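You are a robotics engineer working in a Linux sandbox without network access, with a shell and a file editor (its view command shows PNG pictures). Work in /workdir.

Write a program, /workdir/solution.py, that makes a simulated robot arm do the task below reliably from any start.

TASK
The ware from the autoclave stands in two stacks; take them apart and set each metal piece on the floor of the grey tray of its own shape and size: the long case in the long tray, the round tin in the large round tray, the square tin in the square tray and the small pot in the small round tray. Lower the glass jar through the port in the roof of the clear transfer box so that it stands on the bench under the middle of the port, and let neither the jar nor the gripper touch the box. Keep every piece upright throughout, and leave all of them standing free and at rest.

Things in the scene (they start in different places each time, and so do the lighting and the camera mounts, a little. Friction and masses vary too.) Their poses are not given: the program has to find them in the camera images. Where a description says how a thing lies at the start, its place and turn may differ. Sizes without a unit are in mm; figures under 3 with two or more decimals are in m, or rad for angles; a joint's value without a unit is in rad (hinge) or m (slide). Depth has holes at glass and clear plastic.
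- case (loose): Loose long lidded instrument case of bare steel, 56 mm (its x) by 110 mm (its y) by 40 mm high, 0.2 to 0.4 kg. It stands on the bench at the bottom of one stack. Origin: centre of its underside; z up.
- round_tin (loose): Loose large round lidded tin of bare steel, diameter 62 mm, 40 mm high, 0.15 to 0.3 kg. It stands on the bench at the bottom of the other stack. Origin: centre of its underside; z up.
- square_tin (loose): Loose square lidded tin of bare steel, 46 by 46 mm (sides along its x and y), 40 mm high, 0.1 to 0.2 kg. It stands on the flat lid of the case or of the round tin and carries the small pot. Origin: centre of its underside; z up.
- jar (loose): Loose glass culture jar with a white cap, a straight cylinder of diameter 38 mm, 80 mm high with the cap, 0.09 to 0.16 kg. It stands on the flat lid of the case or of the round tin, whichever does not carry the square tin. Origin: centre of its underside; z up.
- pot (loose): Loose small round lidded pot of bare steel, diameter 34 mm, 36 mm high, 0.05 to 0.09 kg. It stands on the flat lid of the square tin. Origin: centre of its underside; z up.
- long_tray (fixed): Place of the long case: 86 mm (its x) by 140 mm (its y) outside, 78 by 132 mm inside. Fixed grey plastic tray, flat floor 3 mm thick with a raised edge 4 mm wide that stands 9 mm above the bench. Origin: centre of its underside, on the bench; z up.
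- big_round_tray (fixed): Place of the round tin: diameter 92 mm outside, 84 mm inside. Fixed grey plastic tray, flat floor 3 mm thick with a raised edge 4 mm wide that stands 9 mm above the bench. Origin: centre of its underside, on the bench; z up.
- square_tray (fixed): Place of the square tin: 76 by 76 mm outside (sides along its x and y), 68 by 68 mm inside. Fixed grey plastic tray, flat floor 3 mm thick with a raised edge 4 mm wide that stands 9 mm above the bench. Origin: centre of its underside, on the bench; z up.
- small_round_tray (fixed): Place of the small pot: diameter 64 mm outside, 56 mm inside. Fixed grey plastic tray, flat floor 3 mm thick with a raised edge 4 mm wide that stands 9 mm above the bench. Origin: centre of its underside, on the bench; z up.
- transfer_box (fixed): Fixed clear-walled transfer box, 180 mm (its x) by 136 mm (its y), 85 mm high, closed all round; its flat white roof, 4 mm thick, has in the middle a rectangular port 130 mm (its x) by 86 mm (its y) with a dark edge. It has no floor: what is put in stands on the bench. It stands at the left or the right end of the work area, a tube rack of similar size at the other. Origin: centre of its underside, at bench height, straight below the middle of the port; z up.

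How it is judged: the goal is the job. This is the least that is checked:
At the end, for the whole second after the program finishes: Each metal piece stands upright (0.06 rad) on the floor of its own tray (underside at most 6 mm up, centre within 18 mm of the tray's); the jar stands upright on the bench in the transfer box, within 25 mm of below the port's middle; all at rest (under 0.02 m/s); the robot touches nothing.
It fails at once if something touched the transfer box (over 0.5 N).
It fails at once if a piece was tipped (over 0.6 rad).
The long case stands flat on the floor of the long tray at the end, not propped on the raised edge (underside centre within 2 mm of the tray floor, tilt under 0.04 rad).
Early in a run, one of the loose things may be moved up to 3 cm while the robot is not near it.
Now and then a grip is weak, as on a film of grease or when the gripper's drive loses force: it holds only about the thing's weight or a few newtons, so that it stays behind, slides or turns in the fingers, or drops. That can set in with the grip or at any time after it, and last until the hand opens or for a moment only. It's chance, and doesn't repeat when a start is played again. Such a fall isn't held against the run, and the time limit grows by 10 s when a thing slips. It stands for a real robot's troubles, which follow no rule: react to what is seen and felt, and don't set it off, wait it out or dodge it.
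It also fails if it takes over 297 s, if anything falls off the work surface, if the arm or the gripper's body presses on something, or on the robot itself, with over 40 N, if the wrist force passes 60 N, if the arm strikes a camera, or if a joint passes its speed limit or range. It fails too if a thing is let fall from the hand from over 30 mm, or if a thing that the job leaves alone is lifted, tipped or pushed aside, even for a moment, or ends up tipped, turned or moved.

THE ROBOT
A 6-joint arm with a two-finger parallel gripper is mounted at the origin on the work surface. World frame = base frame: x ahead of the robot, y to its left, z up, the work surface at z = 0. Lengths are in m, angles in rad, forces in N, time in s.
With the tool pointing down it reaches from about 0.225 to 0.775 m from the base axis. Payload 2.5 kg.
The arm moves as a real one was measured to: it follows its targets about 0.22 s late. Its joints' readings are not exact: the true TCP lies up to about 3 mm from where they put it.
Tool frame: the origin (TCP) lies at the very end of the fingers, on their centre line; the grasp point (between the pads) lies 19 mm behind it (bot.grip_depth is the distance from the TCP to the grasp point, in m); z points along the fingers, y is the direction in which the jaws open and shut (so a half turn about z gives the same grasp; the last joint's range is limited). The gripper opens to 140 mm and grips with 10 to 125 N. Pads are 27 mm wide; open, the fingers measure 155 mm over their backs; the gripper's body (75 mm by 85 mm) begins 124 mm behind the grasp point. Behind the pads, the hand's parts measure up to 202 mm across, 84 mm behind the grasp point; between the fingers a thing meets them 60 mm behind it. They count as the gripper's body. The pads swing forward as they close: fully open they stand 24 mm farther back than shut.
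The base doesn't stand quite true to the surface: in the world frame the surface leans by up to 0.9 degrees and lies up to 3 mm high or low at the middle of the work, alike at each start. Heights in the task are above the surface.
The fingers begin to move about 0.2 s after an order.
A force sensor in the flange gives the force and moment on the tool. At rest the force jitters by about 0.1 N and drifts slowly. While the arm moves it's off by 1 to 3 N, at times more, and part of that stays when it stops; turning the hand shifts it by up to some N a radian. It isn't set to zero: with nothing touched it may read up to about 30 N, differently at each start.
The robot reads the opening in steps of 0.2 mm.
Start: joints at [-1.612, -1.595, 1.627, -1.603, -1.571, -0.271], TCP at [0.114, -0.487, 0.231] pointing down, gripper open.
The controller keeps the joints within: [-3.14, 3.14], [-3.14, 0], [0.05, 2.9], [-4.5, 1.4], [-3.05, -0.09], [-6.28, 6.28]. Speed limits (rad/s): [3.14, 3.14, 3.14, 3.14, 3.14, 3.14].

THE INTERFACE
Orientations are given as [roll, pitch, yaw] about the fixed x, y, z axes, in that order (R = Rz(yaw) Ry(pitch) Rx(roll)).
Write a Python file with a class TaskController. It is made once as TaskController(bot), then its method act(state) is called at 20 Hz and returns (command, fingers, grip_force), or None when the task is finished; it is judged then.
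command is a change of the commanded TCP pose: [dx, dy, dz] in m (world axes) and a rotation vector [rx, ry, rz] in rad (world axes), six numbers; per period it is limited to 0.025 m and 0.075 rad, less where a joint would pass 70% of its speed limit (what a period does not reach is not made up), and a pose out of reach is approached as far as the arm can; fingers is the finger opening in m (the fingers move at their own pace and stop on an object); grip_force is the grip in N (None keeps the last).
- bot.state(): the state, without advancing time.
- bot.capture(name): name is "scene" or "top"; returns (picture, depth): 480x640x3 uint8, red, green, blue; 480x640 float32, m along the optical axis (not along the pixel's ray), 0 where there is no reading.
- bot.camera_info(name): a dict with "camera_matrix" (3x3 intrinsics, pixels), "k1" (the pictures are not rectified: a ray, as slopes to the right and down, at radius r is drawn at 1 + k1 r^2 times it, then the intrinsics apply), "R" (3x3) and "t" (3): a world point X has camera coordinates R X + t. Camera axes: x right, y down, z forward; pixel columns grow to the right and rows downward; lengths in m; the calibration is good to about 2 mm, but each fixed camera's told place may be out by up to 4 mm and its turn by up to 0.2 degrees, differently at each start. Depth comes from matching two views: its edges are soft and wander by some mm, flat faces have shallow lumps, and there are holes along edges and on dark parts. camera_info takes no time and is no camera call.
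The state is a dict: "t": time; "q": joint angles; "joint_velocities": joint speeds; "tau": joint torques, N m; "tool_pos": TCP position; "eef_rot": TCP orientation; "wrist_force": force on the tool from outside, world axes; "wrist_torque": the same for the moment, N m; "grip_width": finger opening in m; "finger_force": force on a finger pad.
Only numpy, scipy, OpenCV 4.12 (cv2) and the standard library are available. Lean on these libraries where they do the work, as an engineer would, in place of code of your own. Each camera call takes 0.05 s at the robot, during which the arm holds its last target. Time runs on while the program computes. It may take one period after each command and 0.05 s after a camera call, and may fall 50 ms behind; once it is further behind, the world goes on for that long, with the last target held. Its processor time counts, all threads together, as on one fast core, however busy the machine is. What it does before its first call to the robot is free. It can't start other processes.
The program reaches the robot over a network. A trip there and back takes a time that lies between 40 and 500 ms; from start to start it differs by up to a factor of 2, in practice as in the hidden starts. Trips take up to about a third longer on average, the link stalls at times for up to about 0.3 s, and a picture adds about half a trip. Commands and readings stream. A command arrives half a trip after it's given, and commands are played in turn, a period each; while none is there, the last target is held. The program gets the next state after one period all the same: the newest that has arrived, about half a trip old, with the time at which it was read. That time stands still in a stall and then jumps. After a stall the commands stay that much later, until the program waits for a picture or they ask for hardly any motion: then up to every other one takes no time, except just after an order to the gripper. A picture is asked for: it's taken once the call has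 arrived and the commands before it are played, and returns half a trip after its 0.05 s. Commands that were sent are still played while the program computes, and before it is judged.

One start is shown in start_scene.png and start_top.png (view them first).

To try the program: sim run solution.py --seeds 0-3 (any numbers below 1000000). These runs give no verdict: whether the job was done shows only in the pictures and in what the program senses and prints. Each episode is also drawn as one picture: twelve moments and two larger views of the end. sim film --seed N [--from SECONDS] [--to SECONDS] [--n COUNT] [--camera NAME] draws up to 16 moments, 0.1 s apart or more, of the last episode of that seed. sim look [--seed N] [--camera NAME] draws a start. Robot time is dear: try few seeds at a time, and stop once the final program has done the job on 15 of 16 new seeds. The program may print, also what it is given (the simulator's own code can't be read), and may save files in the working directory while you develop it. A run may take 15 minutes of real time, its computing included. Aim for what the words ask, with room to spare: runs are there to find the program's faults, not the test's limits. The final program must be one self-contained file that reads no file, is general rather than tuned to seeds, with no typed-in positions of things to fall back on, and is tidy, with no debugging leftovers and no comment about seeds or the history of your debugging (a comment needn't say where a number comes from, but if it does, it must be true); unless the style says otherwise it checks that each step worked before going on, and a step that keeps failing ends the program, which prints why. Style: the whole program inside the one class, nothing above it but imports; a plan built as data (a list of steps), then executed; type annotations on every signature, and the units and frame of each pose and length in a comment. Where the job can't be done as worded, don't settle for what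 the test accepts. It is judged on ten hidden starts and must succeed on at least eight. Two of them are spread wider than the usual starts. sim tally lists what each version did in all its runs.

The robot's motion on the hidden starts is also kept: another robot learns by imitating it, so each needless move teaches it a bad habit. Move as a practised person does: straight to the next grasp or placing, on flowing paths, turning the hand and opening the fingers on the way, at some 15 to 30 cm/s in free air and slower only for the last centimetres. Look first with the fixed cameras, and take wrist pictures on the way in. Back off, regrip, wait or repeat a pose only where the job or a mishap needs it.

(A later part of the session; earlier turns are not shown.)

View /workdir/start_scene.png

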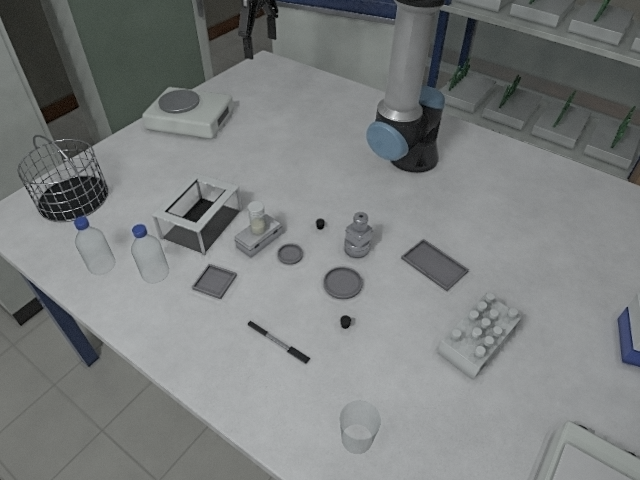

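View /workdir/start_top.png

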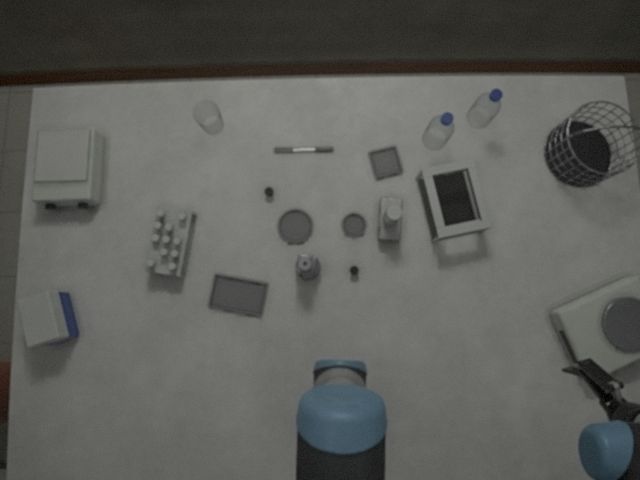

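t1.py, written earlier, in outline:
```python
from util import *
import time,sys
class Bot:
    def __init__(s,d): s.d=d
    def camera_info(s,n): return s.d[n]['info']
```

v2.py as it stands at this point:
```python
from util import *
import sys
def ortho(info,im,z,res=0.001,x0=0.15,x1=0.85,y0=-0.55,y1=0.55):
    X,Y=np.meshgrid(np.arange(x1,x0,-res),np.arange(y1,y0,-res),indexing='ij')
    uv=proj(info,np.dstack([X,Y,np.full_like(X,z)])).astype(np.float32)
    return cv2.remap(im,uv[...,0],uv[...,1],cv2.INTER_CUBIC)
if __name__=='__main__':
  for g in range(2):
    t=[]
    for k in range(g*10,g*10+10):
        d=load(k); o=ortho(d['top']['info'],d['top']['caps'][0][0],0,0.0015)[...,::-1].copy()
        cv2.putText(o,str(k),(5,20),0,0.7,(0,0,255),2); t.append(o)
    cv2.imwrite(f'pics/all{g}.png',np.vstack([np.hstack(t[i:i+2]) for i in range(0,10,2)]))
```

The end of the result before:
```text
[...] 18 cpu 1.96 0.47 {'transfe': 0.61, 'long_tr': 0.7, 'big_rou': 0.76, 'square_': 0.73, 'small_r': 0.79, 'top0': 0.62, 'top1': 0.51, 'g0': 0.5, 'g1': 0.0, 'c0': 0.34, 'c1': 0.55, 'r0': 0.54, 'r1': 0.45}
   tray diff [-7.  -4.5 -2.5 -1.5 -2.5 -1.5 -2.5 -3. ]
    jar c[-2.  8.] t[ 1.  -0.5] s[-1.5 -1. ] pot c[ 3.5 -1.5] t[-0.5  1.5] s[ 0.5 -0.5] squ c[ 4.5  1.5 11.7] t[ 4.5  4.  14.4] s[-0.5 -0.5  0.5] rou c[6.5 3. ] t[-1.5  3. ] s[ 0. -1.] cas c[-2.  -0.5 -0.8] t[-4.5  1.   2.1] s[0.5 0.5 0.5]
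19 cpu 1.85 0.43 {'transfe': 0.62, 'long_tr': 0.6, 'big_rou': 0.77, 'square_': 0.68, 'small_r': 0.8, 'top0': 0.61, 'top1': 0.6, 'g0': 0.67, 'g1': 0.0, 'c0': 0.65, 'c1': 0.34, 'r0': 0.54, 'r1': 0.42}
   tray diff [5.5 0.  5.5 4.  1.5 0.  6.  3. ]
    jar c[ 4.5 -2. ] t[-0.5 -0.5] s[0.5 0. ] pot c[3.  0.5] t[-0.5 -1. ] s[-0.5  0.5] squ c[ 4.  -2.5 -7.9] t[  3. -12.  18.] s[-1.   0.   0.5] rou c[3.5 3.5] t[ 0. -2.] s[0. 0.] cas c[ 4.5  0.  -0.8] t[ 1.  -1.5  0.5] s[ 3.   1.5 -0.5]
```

View /workdir/pics/fit0.png

View /workdir/pics/fit1.png

```bash
cd /workdir; cat > t2.py <<'E'
from t1 import *
from v2 import ortho
rows=[]
for k in (6,5,17,9,1):
    d=load(k); c=TaskController(Bot(d))
    shots={n:d[n]['caps'][0] for n in c.CAMERAS}
    views=c.calibrate(shots)
    r=[]
    for v,n in zip(views,c.CAMERAS):
        r.append(np.hstack([crop(c,v,shots[n][0],[nm],50,3) for nm in (*c.TRAYS,'transfer_box')]))
    rows+=r
cv2.imwrite('pics/a.png',np.vstack(rows[:6]))
E
python3 t2.py
```

View /workdir/pics/a.png

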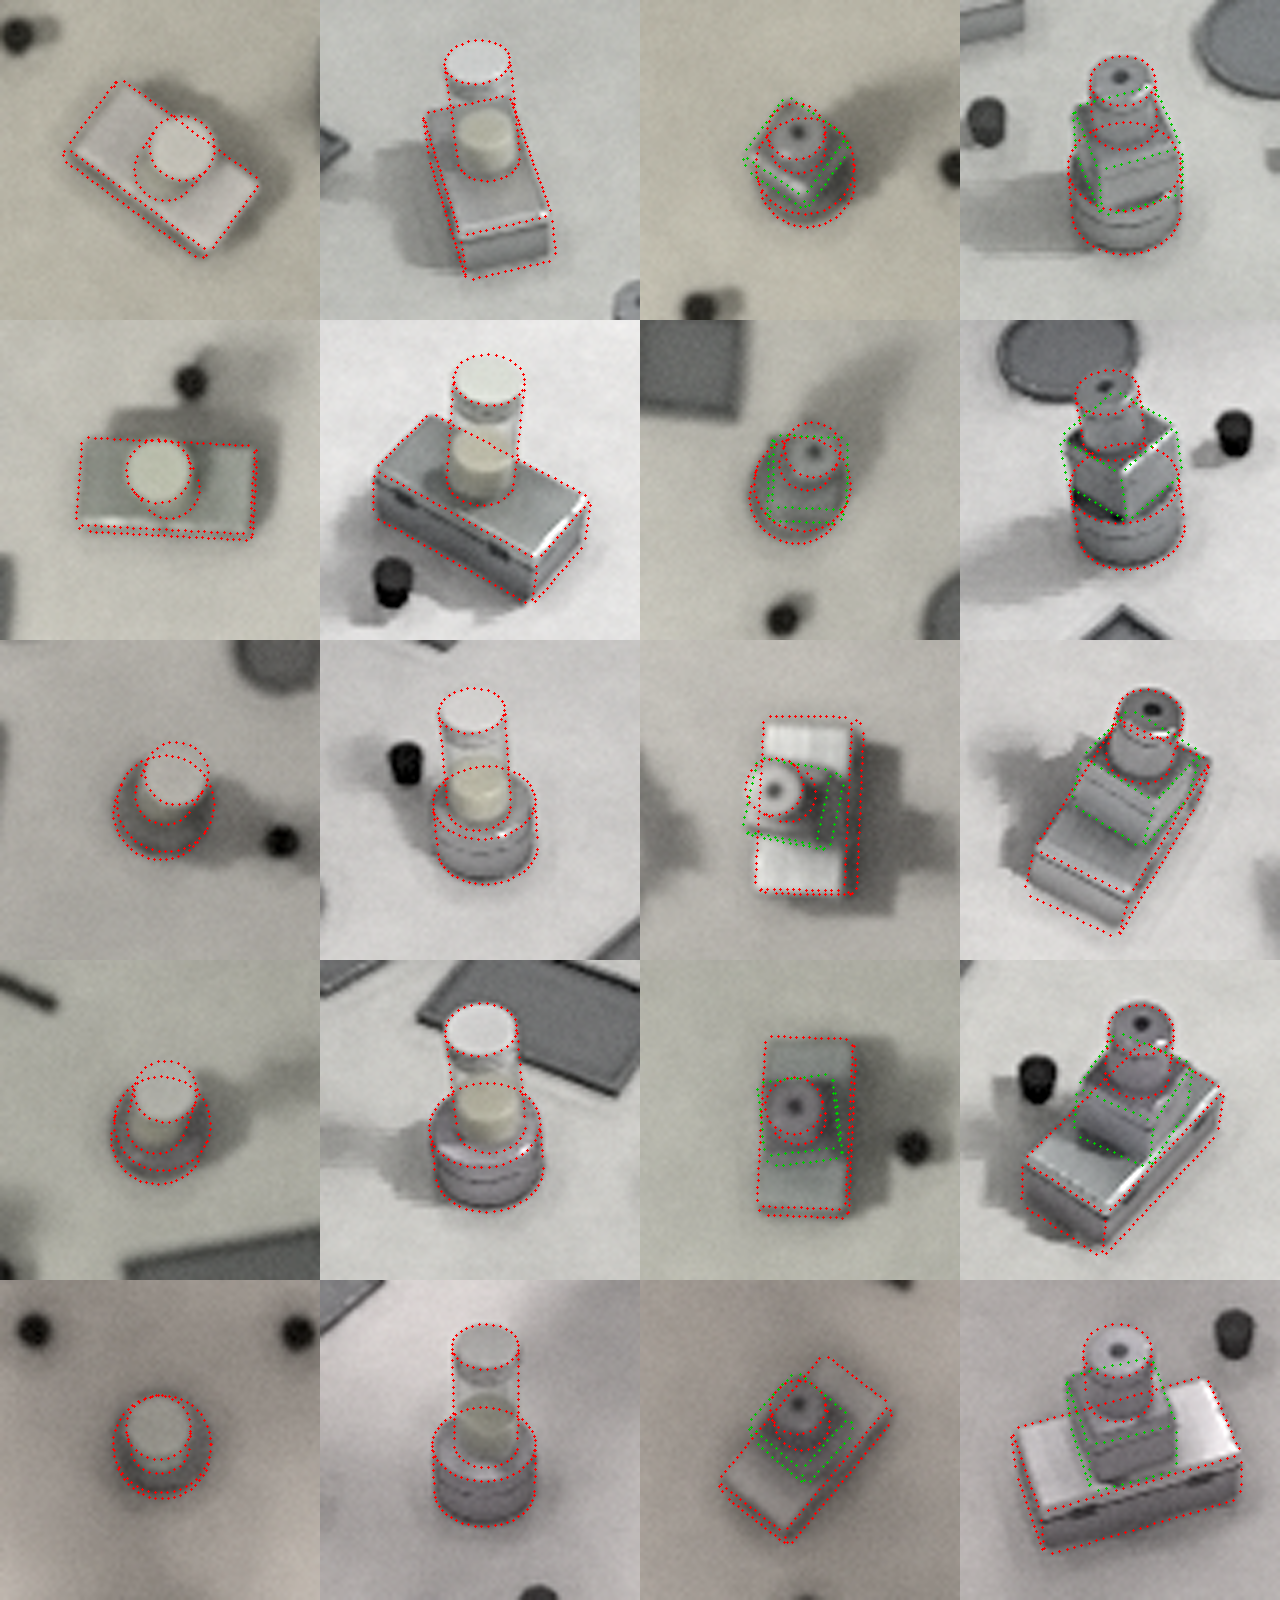

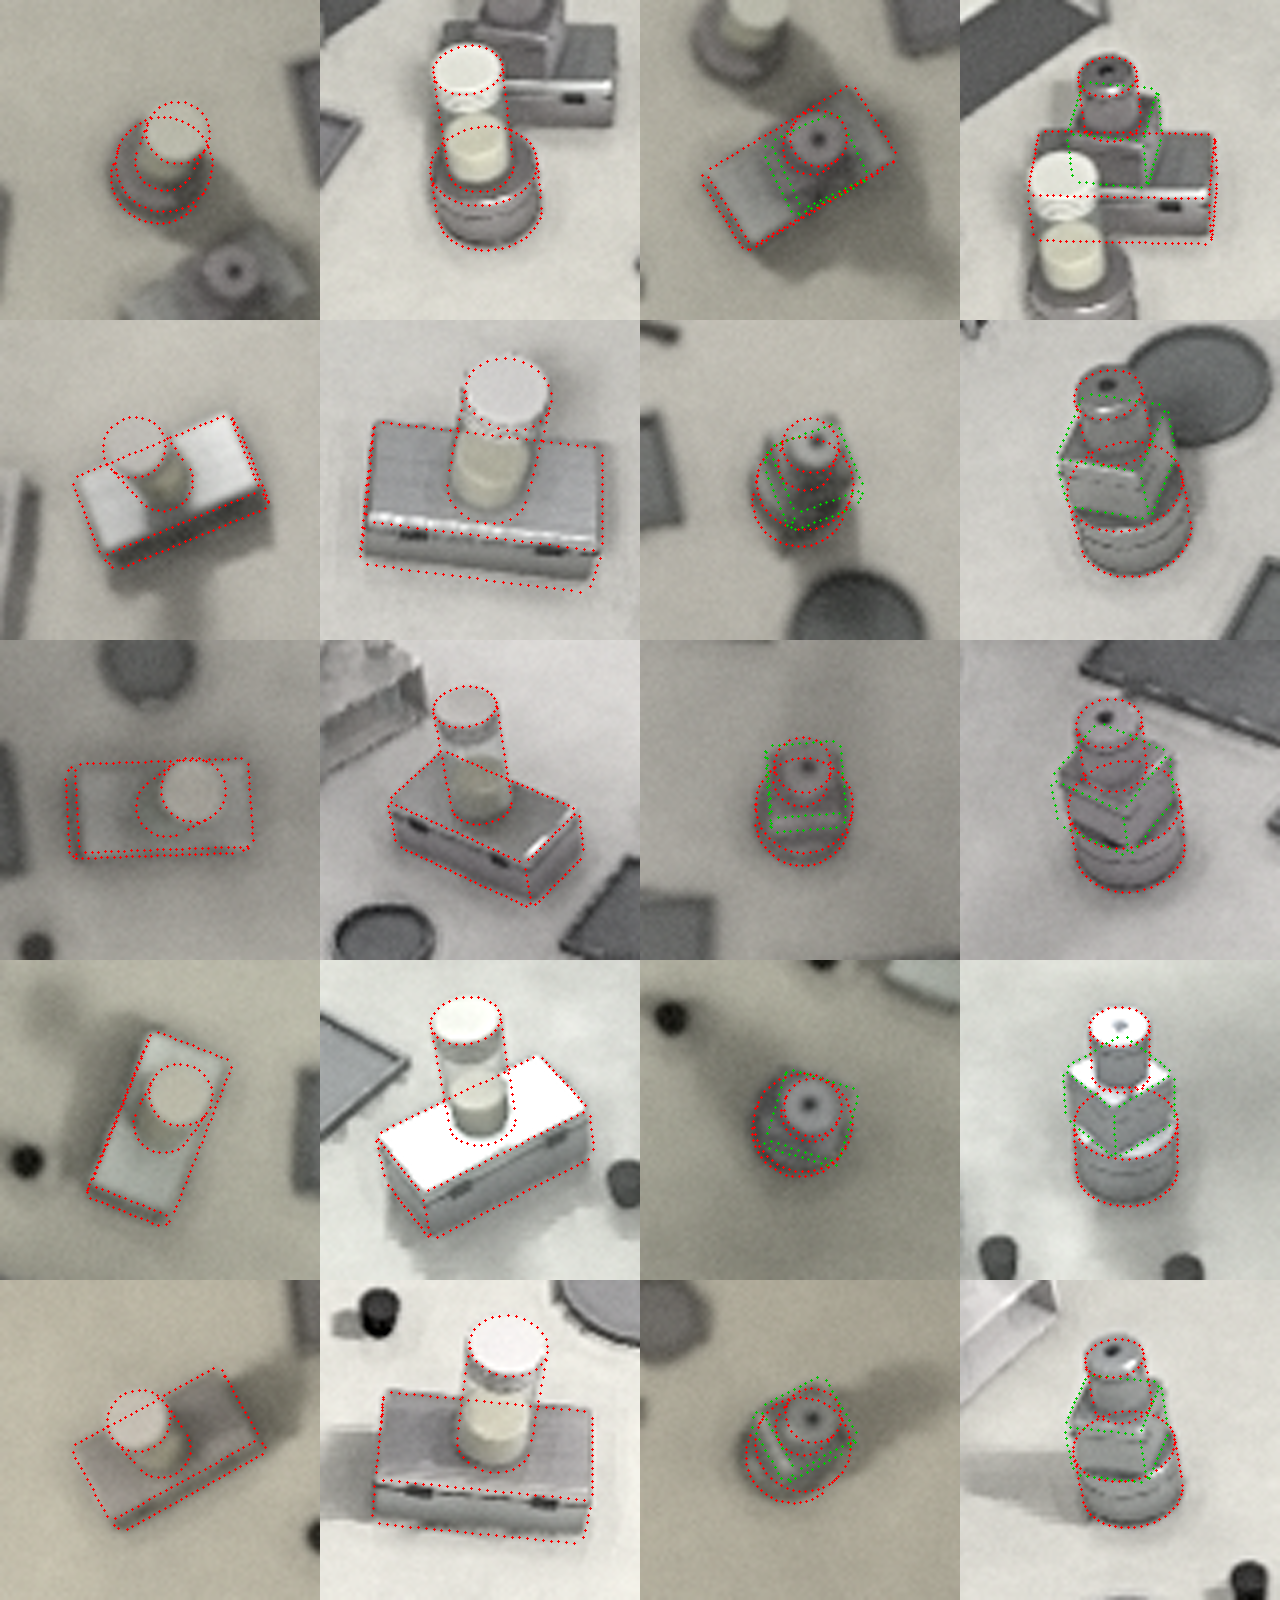

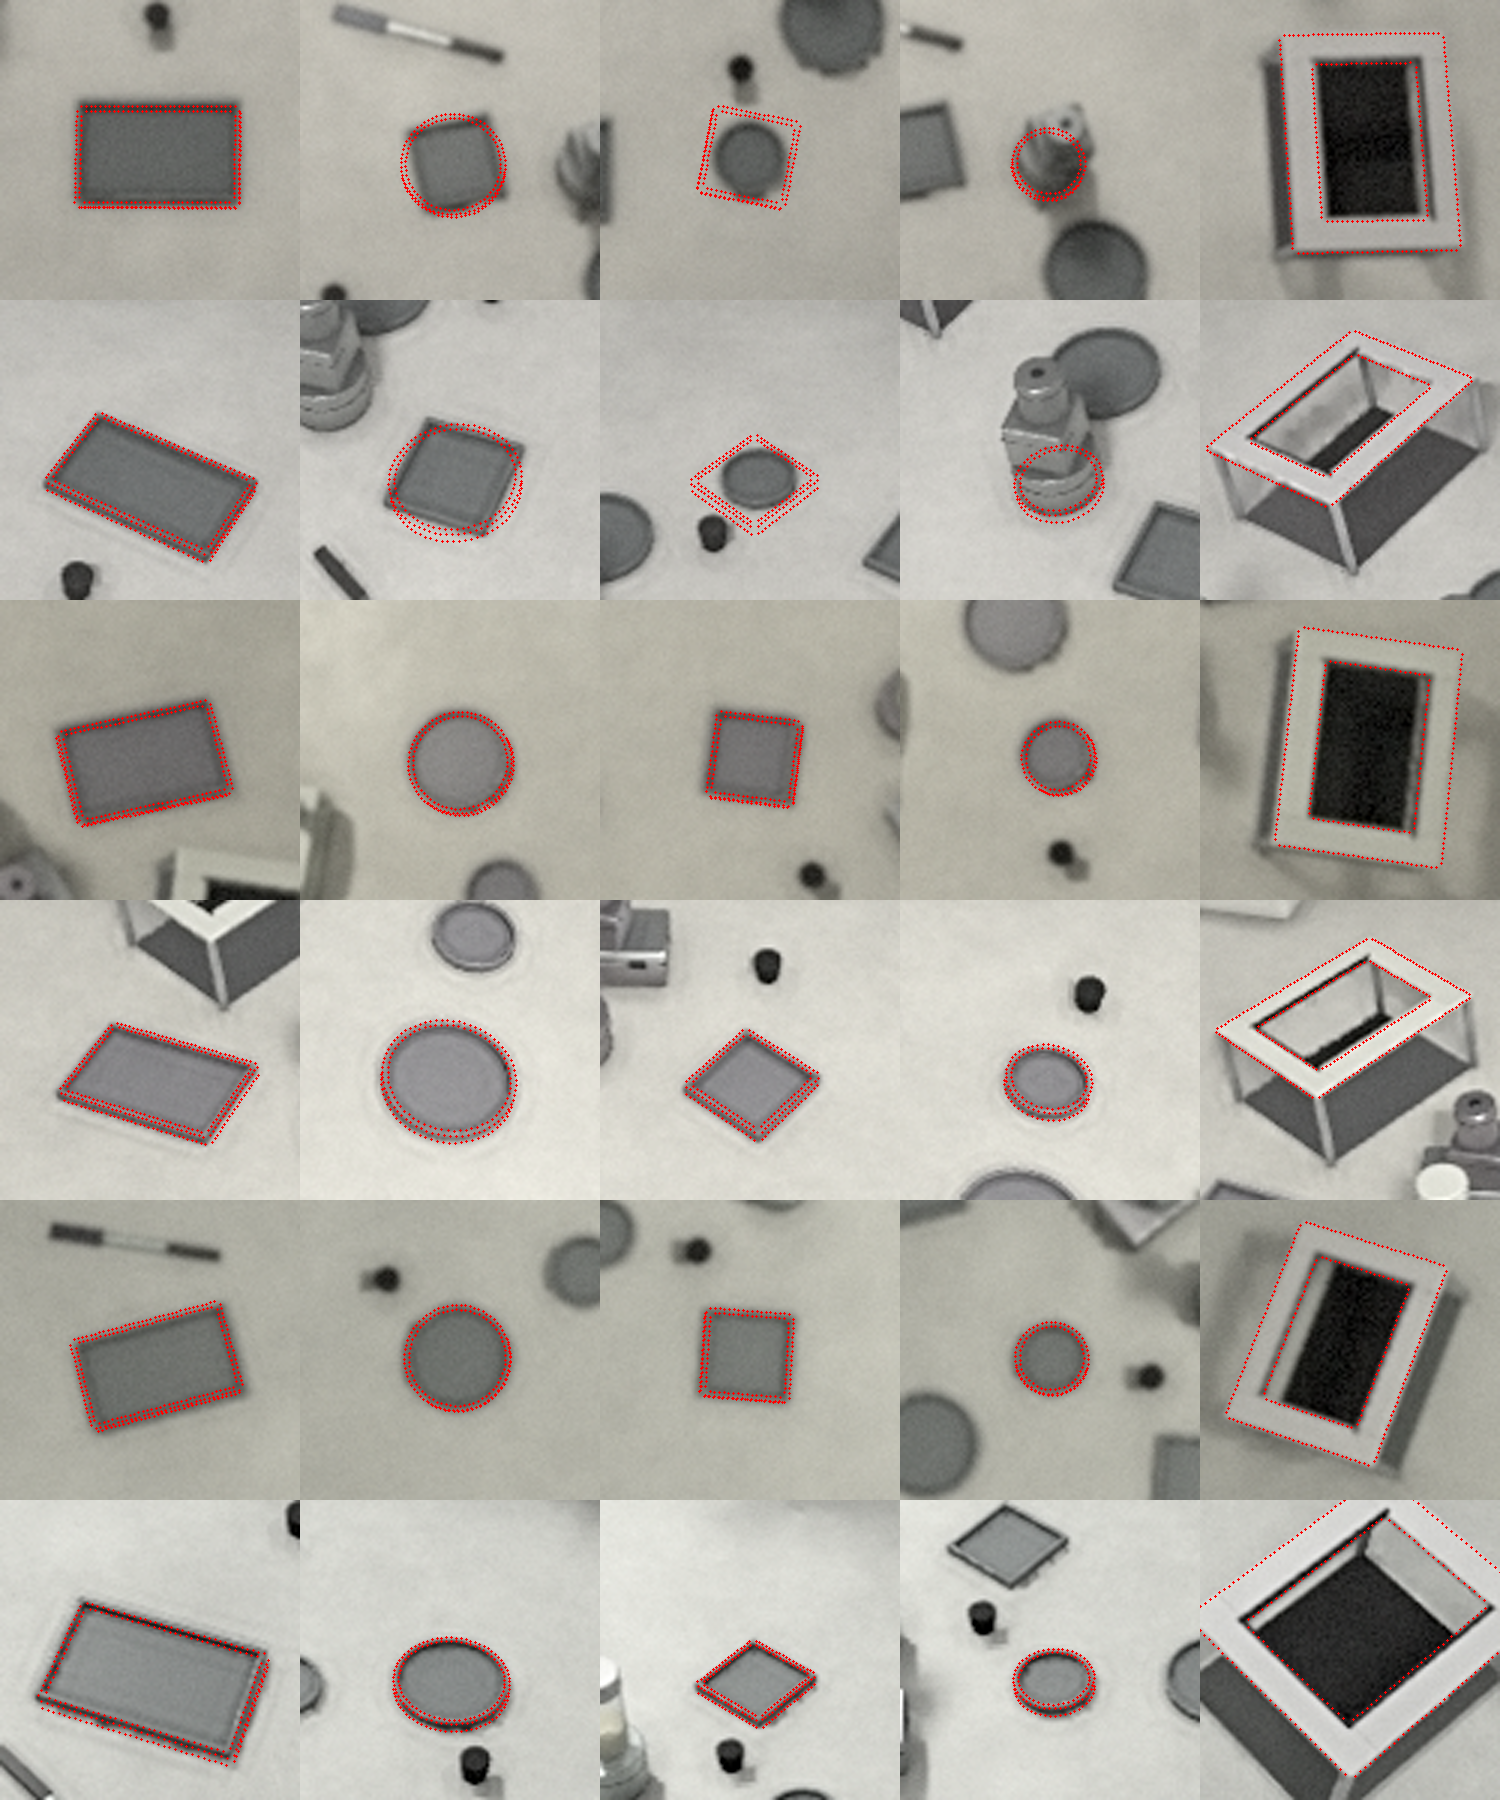

